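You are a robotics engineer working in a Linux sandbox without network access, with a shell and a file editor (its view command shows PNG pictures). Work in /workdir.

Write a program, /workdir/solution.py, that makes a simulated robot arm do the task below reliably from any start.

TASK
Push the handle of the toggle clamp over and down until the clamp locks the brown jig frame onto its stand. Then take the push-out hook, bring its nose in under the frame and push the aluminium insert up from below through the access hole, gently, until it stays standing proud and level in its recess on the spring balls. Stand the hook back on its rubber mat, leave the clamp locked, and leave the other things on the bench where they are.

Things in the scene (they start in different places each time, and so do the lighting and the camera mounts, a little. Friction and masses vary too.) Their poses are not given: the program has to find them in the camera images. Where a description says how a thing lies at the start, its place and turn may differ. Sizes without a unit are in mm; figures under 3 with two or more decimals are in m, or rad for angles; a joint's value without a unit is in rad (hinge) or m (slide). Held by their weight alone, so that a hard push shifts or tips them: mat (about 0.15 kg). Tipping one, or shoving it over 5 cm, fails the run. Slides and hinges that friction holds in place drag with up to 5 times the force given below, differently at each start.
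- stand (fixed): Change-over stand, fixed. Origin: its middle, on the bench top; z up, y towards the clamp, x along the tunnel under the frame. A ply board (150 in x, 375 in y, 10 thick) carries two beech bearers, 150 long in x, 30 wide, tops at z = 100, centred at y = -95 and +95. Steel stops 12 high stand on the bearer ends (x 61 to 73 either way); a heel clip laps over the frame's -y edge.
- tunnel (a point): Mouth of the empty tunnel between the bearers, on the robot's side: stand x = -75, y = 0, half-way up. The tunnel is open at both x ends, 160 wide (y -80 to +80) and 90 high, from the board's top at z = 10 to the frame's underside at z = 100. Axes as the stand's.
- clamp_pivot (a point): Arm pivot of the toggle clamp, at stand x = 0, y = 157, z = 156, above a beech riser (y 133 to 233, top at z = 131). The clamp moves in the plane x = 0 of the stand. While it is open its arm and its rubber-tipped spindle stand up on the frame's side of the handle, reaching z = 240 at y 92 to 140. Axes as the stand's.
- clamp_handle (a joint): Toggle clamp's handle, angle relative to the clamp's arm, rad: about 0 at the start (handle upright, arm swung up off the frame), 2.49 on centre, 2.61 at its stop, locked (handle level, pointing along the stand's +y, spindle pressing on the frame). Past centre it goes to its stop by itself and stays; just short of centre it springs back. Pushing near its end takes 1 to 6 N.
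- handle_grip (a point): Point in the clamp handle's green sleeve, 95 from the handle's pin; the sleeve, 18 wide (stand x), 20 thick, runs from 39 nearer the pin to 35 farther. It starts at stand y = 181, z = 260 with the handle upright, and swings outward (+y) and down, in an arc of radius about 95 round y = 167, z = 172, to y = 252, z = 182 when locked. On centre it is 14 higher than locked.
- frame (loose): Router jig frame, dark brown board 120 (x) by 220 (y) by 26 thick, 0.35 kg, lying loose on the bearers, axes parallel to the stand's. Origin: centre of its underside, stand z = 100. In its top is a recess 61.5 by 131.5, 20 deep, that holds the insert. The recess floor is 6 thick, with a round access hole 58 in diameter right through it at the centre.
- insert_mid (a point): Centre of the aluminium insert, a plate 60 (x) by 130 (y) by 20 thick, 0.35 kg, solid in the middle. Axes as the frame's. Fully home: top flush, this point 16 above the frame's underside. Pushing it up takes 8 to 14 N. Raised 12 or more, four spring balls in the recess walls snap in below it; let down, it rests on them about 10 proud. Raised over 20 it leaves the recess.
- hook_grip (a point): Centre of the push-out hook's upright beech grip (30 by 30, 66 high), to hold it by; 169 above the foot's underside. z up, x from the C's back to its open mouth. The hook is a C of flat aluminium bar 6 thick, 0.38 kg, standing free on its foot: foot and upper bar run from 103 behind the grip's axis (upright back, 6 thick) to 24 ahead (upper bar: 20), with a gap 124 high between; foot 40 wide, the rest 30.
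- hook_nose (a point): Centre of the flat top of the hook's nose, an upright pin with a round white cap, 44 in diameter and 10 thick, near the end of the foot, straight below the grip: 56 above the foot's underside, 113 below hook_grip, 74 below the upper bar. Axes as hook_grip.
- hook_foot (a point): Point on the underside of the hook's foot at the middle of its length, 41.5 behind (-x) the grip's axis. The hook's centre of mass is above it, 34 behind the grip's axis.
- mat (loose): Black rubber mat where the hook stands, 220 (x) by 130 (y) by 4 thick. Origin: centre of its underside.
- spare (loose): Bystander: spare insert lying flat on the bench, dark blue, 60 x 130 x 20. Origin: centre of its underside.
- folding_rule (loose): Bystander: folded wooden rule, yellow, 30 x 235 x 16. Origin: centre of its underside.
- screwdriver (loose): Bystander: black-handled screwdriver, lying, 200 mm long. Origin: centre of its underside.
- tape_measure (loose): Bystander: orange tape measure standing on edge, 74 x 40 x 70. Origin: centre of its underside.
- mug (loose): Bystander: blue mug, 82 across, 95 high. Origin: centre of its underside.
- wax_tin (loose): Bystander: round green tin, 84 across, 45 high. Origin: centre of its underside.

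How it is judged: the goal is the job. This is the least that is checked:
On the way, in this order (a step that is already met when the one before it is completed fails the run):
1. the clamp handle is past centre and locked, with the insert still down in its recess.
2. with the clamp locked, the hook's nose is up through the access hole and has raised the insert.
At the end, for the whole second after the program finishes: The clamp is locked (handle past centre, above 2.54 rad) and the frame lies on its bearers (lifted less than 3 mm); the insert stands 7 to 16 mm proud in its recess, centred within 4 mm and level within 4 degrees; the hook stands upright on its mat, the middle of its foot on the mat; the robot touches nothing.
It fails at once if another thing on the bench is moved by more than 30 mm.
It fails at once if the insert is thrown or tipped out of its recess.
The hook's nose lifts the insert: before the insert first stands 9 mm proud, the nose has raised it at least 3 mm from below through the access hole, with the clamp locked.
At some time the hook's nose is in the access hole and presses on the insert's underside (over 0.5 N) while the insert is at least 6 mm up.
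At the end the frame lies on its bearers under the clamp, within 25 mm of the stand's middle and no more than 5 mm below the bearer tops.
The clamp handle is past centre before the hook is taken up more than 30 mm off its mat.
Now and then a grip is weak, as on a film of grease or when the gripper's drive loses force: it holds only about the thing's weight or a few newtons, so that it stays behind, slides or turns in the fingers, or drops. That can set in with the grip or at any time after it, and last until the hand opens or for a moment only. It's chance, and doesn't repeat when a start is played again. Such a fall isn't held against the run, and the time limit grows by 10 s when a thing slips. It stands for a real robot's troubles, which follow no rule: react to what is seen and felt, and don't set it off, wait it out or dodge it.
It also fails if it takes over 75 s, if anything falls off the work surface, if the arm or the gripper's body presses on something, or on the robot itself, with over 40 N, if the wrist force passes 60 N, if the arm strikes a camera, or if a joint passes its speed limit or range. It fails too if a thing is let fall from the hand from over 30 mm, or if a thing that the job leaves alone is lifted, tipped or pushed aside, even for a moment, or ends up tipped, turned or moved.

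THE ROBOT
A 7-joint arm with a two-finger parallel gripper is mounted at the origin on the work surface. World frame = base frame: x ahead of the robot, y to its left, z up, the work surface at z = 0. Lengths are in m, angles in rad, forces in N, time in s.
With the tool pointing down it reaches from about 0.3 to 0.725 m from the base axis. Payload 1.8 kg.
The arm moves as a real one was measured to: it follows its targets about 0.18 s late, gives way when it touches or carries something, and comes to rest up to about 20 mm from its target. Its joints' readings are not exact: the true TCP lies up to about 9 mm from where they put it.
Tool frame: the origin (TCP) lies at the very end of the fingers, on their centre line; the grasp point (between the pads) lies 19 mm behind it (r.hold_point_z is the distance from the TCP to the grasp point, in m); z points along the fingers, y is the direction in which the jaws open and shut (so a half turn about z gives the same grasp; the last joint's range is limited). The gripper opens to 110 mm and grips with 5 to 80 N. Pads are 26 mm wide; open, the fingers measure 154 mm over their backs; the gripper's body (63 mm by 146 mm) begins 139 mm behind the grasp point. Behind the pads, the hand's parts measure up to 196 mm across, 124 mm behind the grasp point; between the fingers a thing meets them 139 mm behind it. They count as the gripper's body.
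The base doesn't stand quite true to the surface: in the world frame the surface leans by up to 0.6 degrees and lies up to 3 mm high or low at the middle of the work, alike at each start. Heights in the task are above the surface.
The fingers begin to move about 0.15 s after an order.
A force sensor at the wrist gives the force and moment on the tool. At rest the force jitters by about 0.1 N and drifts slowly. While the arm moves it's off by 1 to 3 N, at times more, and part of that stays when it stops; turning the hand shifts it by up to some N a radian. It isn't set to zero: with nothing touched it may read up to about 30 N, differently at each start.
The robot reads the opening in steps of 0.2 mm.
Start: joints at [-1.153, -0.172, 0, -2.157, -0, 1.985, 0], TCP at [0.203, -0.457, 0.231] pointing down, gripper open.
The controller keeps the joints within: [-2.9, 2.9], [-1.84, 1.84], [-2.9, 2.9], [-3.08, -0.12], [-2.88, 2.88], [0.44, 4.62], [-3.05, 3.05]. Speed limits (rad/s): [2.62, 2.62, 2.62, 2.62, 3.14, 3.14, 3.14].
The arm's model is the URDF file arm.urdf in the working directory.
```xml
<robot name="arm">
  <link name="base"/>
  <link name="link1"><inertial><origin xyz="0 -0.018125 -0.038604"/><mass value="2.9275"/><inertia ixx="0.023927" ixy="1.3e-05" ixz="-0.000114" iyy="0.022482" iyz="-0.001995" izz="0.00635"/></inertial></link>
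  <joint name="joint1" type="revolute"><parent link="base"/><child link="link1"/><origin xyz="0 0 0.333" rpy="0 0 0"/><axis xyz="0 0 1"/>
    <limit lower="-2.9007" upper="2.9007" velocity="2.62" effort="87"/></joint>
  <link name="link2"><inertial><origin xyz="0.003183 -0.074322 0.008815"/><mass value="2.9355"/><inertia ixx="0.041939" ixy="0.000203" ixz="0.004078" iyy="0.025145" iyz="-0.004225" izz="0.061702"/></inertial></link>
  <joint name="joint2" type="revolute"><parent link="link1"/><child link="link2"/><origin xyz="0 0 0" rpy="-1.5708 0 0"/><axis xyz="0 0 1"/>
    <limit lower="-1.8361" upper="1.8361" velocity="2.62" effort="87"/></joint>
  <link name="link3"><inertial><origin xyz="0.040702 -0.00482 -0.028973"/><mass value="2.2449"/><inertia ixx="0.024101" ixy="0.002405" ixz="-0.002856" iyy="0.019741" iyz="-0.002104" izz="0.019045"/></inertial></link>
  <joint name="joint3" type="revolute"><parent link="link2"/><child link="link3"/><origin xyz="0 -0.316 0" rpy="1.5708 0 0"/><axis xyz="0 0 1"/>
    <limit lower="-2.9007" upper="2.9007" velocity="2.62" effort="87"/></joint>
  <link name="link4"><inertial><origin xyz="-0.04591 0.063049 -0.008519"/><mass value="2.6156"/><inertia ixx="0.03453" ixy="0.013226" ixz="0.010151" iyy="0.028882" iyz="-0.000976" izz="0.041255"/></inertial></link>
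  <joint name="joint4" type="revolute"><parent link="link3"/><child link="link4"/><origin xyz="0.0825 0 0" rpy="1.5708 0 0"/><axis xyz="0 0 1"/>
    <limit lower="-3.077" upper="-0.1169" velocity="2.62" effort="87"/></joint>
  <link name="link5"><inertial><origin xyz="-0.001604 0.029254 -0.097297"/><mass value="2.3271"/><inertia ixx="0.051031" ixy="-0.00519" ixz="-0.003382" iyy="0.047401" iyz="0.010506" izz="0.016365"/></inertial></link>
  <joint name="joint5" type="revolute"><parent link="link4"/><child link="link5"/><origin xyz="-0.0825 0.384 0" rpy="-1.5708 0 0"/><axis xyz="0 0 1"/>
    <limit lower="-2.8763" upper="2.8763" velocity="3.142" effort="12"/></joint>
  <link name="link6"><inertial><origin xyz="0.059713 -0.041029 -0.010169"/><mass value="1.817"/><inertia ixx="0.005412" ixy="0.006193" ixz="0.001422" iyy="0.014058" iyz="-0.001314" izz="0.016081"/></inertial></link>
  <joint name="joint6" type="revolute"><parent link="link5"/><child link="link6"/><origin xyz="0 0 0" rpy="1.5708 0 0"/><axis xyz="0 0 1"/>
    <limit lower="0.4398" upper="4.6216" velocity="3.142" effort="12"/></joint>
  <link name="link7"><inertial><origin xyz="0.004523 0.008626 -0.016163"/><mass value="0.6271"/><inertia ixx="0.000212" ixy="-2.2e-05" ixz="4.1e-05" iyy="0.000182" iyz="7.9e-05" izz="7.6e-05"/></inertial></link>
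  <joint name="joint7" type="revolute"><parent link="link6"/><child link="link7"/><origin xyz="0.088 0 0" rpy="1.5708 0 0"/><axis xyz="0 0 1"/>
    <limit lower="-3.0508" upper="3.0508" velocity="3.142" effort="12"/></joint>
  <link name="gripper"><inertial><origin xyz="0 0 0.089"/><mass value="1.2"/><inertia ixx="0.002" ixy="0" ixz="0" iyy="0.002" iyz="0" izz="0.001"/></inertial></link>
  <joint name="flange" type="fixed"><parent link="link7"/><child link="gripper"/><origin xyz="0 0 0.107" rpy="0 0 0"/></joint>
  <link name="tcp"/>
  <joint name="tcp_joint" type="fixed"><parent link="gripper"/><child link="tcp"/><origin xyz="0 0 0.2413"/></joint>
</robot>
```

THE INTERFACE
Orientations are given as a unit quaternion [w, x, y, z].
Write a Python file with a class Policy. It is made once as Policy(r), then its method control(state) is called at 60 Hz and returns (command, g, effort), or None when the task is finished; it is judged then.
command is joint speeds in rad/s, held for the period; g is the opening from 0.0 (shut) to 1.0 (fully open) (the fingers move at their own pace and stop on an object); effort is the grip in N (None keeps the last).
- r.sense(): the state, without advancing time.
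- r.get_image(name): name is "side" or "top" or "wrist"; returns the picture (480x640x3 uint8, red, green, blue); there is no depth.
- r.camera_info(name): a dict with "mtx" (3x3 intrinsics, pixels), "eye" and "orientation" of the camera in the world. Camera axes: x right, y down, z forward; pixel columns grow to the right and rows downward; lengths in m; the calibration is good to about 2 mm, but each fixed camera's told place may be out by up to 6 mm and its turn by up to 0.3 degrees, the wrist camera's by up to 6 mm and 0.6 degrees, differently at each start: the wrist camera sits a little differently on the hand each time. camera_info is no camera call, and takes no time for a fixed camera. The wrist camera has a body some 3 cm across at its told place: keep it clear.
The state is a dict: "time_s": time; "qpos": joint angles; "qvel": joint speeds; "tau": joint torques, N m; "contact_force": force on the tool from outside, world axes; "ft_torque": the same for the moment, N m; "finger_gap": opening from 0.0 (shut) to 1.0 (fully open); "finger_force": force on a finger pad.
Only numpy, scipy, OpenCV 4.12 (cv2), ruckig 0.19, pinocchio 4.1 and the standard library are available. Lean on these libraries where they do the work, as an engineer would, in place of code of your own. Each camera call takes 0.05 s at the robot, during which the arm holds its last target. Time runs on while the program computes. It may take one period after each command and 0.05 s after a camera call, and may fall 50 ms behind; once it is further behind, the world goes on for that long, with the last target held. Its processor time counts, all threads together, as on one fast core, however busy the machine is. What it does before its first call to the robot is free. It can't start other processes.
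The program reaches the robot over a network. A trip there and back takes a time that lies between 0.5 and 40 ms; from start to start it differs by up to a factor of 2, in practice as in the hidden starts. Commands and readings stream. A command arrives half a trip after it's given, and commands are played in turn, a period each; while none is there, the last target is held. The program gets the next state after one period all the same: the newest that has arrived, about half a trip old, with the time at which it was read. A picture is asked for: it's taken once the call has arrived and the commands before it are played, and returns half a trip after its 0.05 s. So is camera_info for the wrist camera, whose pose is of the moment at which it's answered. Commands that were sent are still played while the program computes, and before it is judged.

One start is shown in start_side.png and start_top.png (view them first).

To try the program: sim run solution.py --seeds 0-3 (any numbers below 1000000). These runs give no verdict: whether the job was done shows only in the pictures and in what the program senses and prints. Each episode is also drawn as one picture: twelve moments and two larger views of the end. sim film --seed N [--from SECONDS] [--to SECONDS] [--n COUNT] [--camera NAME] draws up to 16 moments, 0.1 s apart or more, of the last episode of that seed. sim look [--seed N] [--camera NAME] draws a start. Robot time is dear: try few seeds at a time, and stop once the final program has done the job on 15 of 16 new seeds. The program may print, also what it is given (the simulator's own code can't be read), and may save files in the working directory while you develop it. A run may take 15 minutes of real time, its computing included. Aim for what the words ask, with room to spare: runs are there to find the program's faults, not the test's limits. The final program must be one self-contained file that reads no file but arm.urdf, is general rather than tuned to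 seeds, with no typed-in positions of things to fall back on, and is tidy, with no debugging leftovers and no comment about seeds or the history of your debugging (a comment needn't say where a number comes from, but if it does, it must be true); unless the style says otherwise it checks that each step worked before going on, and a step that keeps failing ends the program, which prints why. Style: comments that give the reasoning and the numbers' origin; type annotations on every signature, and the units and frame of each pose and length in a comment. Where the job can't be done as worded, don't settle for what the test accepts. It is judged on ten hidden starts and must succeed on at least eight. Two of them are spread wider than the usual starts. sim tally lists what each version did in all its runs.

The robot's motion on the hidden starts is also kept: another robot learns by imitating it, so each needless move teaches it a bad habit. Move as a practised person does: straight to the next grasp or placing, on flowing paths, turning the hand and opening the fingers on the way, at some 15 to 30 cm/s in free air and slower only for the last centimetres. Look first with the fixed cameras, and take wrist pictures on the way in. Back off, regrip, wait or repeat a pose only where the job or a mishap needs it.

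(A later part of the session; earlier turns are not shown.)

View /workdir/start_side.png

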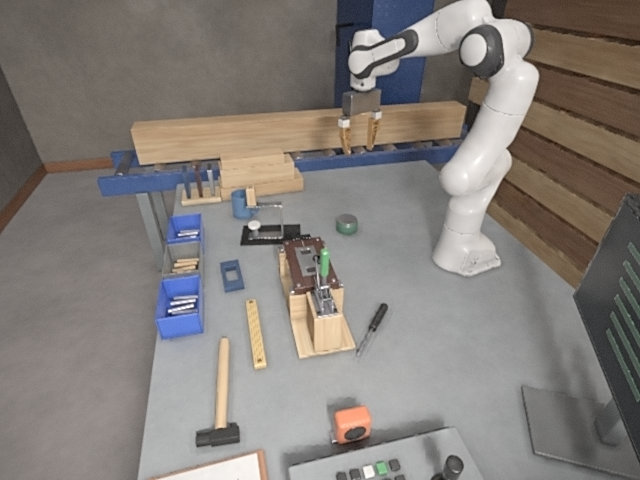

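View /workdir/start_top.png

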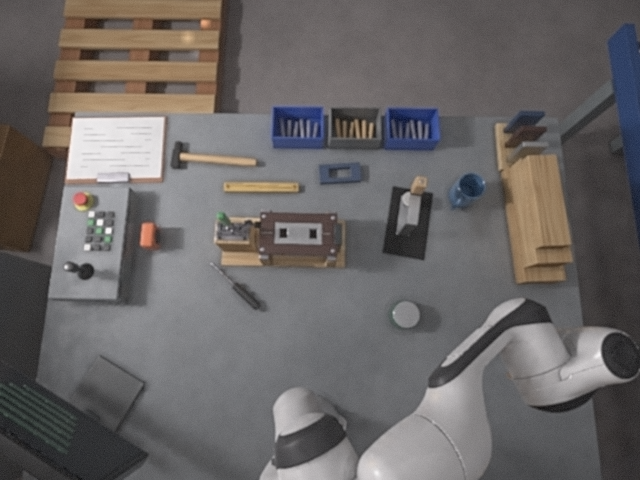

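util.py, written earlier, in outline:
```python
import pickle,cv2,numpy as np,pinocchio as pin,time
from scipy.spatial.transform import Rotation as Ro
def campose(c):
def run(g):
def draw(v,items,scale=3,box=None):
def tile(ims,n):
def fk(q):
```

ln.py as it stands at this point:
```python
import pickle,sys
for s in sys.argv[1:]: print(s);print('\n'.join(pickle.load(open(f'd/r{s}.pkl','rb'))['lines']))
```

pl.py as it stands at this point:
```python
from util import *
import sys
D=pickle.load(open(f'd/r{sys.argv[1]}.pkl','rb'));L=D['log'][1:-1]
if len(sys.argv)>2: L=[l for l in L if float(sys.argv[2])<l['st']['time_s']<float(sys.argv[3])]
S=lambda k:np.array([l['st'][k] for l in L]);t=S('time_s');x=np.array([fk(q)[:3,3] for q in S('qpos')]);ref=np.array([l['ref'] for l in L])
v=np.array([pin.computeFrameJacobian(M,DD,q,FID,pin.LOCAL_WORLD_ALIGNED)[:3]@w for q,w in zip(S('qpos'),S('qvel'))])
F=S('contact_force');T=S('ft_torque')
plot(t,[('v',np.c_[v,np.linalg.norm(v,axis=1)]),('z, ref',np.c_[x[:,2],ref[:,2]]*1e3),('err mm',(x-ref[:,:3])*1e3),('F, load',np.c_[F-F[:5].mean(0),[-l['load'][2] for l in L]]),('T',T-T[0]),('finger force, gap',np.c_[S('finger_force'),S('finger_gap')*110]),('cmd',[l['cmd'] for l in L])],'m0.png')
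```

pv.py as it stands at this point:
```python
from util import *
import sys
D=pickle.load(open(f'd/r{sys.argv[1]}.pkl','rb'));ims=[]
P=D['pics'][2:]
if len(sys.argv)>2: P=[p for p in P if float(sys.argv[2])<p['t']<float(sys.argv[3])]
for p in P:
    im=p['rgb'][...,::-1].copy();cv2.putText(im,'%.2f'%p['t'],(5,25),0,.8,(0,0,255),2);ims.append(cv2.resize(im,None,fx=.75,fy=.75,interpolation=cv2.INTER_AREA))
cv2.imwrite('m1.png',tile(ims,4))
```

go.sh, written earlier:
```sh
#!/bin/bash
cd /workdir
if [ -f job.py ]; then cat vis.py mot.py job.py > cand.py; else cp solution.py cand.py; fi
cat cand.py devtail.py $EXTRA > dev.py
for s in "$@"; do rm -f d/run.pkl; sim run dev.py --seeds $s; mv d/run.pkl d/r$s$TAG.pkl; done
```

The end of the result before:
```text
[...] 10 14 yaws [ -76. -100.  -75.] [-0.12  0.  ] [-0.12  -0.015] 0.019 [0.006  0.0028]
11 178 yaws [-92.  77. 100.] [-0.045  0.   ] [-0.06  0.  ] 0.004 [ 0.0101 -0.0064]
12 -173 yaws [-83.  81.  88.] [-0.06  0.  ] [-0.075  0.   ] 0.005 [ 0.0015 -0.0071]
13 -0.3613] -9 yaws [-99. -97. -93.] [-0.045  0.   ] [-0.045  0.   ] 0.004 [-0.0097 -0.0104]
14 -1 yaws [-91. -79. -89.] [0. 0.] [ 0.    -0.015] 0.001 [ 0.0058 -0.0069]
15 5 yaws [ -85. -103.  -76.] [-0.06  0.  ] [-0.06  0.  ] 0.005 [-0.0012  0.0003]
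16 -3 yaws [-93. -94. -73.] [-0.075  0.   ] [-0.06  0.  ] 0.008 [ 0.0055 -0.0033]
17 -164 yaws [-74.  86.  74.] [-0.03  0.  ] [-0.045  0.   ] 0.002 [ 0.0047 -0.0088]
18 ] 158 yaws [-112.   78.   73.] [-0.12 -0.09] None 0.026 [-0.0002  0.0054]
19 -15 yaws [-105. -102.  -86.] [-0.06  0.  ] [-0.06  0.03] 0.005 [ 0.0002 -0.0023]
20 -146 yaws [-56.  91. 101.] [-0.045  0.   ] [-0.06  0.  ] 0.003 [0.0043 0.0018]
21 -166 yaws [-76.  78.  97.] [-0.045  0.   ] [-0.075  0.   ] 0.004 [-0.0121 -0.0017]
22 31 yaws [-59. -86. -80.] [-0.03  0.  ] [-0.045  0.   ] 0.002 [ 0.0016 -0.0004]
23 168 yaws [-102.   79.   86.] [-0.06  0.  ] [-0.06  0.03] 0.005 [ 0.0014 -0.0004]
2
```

```bash
cd /workdir; for s in $(seq 100 139); do f=$(sim look --seed $s --camera top | awk '{print $2}'); mv $f d/l$s.png; done; python3 - <<'E'
from util import *
ims=[]
for s in range(100,140):
    im=cv2.resize(cv2.imread(f'd/l{s}.png')[100:380,150:530],None,fx=.66,fy=.66,interpolation=cv2.INTER_AREA);cv2.putText(im,str(s),(3,175),0,.6,(0,255,255),2);ims.append(im)
cv2.imwrite('m0.png',tile(ims,7))
E
```

View /workdir/m0.png

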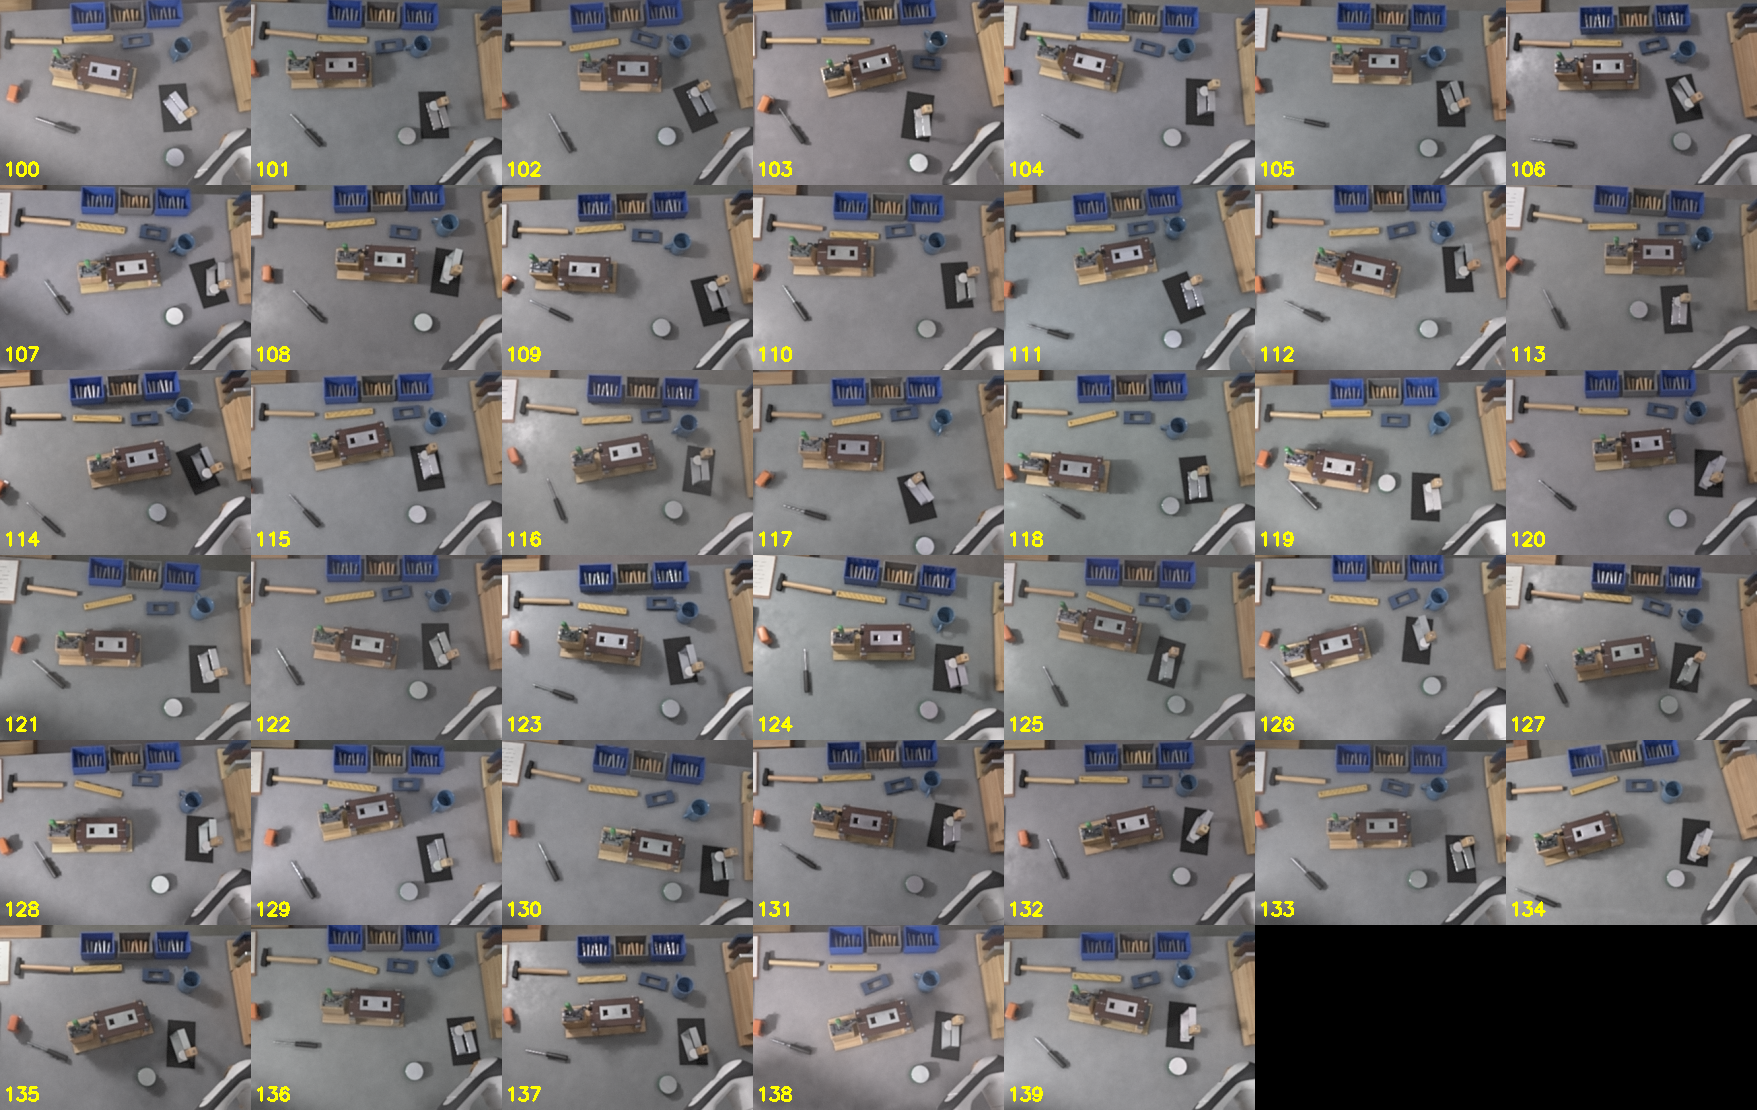

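```bash
cd /workdir; ./go.sh 104 108 114 119 113 107 | grep -v -E "drawn|^1 run|printed"; sim tally | tail -8
```

```text
seed 104: ran (25.74 s, 0.63 s of it while the program computed)
  peaks (forces smoothed over 0.04 s; joint_speed as a share of its limit): {'wrist_N': 9.56, 'joint_speed': 0.42}
    Done: the clamp is locked, the insert stands proud, the hook is on its mat.
    {'sleeve': -1.8, 'moved': 2.0, 'bow': [(-60.0, 0.0), (-45.0, 30.0)], 'push': ['t 15.6 touch 104.7 top 14.2 F 6.2 lat 2.8'], 'proud,tilt': [(8.7, 0.3)]} min sup (0.81, 'HOOK')
seed 108: ran (23.55 s, 0.62 s of it while the program computed)
  peaks (forces smoothed over 0.04 s; joint_speed as a share of its limit): {'wrist_N': 8.32, 'joint_speed': 0.52}
    Done: the clamp is locked, the insert stands proud, the hook is on its mat.
    {'sleeve': -1.0, 'moved': 1.7, 'bow': [(-75.0, -60.0), (-75.0, 0.0)], 'push': ['t 14.3 touch 109.7 top 13.7 F 4.3 lat 2.1'], 'proud,tilt': [(7.8, 0.5)]} min sup (0.85, 'HOOK')
seed 114: ran (27.78 s, 3.88 s of it while the program computed)
  peaks (forces smoothed over 0.04 s; joint_speed as a share of its limit): {'wrist_N': 21.24, 'joint_speed': 0.69}
    Recovering: the hook has caught on something.
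    Recovering: the hook has moved in the fingers.
    Recovering: the hook isn't where it was.
    Stopped: the dropped hook isn't to be found.
    {'sleeve': -1.7, 'moved': 3.0, 'bow': [(-45.0, -30.0)]} min sup (0.14, 'FALLEN')
seed 119: ran (24.15 s, 0.62 s of it while the program computed)
  peaks (forces smoothed over 0.04 s; joint_speed as a share of its limit): {'wrist_N': 9.95, 'joint_speed': 0.29}
    Done: the clamp is locked, the insert stands proud, the hook is on its mat.
    {'sleeve': -0.2, 'moved': 1.1, 'bow': [(-45.0, 15.0), (-45.0, 0.0)], 'push': ['t 14.4 touch 104.8 top 14.3 F 5.9 lat 3.5'], 'proud,tilt': [(12.0, 0.8)]} min sup (0.78, 'FRAME')
seed 113: ran (20.79 s, 0.56 s of it while the program computed)
  peaks (forces smoothed over 0.04 s; joint_speed as a share of its limit): {'wrist_N': 10.17, 'joint_speed': 0.29}
    Done: the clamp is locked, the insert stands proud, the hook is on its mat.
    {'sleeve': -2.6, 'moved': 1.5, 'bow': [(0.0, 0.0), (0.0, 0.0)], 'push': ['t 12.0 touch 107.1 top 14.0 F 6.2 lat 2.6'], 'proud,tilt': [(9.7, 0.3)]} min sup (0.83, 'HOOK')
seed 107: ran (23.94 s, 0.61 s of it while the program computed)
  peaks (forces smoothed over 0.04 s; joint_speed as a share of its limit): {'wrist_N': 8.38, 'joint_speed': 0.51}
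    Done: the clamp is locked, the insert stands proud, the hook is on its mat.
    {'sleeve': -3.5, 'moved': 1.9, 'bow': [(-30.0, 0.0), (-45.0, 0.0)], 'push': ['t 14.6 touch 107.7 top 14.0 F 4.6 lat 1.8'], 'proud,tilt': [(8.1, 0.2)]} min sup (0.81, 'HOOK')
version 8, dev.py: 1 runs, on seeds 7; peak wrist force 10 N, highest fall 0 mm, largest shift of a thing to be left alone 0 mm
version 9, dev.py: 1 runs, on seeds 8; peak wrist force 5 N, highest fall 48 mm, largest shift of a thing to be left alone 0 mm
version 10, dev.py: 1 runs, on seeds 8; peak wrist force 10 N, highest fall 40 mm, largest shift of a thing to be left alone 0 mm
version 11, dev.py: 1 runs, on seeds 12; peak wrist force 20 N, highest fall 11 mm, largest shift of a thing to be left alone 0 mm
version 12, dev.py: 1 runs, on seeds 12; peak wrist force 7 N, highest fall 15 mm, largest shift of a thing to be left alone 0 mm
version 13, dev.py: 2 runs, on seeds 12; peak wrist force 10 N, highest fall 10 mm, largest shift of a thing to be left alone 0 mm
version 14, dev.py: 6 runs, on seeds 104,107-108,113-114,119; peak wrist force 21 N, highest fall 10 mm, largest shift of a thing to be left alone 12 mm
The program as it stands hasn't run.
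```

```bash
cd /workdir; python3 ln.py 114 108; python3 pl.py 114 8 20; python3 pv.py 114 7 30
```

View /workdir/m0.png

View /workdir/m1.png

```text
114
0.12 JIG [ 511.8 -164.3  126. ] 5.9 tilt 0.0 sup 0.94
0.12 MAT [ 465.7 -439.3    0. ] 17.3 tilt 0.0 sup 0.81
0.12 HOOK [ 435.8 -461.    60. ] -164.0 tilt 0.0 sup 0.91
0.12 JIG [ 517.5 -164.7  126. ] 5.9 tilt 0.0 sup 0.77
0.12 fingers [-2.8 -0.2  3.7] -0.1 tilt 0.1 sup 0.92
2.90 JIG [ 520.5 -167.7  129.9] 5.6 tilt 0.3 sup 0.92
7.88 HOOK [ 438.  -466.4   66.4] -164.6 tilt 1.6 sup 0.87
7.88 MAT [ 469.4 -446.4    5.7] 16.7 tilt 0.1 sup 0.96
8.53 HOOK [ 438.3 -465.3   67.4] -164.4 tilt 1.6 sup 0.88
9.68 HOOK [ 440.3 -465.7   87.5] -164.5 tilt 1.5 sup 0.91
12.37 HOOK [ 410.8 -177.5  112.5] 6.0 tilt 1.1 sup 0.81
12.37 JIG [ 521.  -165.3  128.6] 6.0 tilt 0.2 sup 0.93
13.77 HOOK [ 499.1 -168.5   72.3] 5.1 tilt 1.2 sup 0.77
15.41 HOOK [ 499.  -164.4   68.1] 5.8 tilt 1.9 sup 0.73
16.57 HOOK [ 502.2 -160.2   81.9] 6.5 tilt 1.1 sup 0.35
17.09 HOOK [ 485.  -206.4   39. ] 6.2 tilt 17.2 sup 0.68
18.91 HOOK [ 473.7 -220.6   61.4] 11.2 tilt 1.2 sup 0.25
19.56 HOOK [ 497.3 -229.7   56.7] 13.7 tilt 1.5 sup 0.2
19.63 HOOK [ 503.9 -254.3   57.9] 5.4 tilt 0.7 sup 0.32
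22.07 HOOK [ 508.6 -258.1   62. ] 7.7 tilt 2.9 sup 0.47
22.07 FALLEN [ 520.5 -294.1   23.7] 92.7 tilt 90.8 sup 0.14
25.01 HOOK [ 506.4 -268.4   58.7] 1.4 tilt 4.2 sup 0.52
25.01 FALLEN [481.5 -14.6  28.1] 80.9 tilt 89.4 sup 0.15
108
0.12 JIG [ 559.9 -114.4  126. ] -4.3 tilt 0.0 sup 0.93
0.12 MAT [ 526.1 -393.    -0. ] -10.8 tilt 0.0 sup 0.91
0.12 HOOK [ 498.8 -381.4   60. ] 162.7 tilt 0.0 sup 0.87
0.12 JIG [ 565.1 -105.5  126. ] -4.3 tilt 0.0 sup 0.86
0.12 fingers [-3.  -0.9  3.3] 0.2 tilt 0.1 sup 0.96
3.15 JIG [ 561.4 -118.1  128. ] -4.8 tilt 0.4 sup 0.97
8.03 HOOK [ 498.5 -384.6   65.6] 162.2 tilt 1.4 sup 0.87
8.03 MAT [ 527.2 -397.3    5.6] -11.2 tilt 0.1 sup 0.95
8.71 HOOK [ 498.7 -383.4   64. ] 162.2 tilt 1.4 sup 0.9
9.85 HOOK [ 499.6 -383.    87.2] 161.9 tilt 1.4 sup 0.89
12.82 HOOK [ 452.9 -110.   109.7] -5.2 tilt 1.3 sup 0.89
12.82 JIG [ 565.1 -119.2  126.2] -4.4 tilt 0.0 sup 0.9
14.01 HOOK [ 555.  -118.4   86.9] -4.3 tilt 1.3 sup 0.9
14.01 JIG [ 563.7 -118.6  126. ] -4.5 tilt 0.2 sup 0.92
17.19 HOOK [ 561.6 -118.5   94.4] -4.5 tilt 1.4 sup 0.9
18.15 HOOK [ 463.7 -109.8   87. ] -4.7 tilt 1.5 sup 0.9
18.15 FRAME [ 564.9 -119.   129.7] -4.3 tilt 0.0 sup 0.89
20.55 HOOK [ 564.6 -401.6   97.9] -11.0 tilt 1.7 sup 0.9
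22.19 HOOK [ 568.1 -402.3   65.6] -11.1 tilt 2.7 sup 0.85
```

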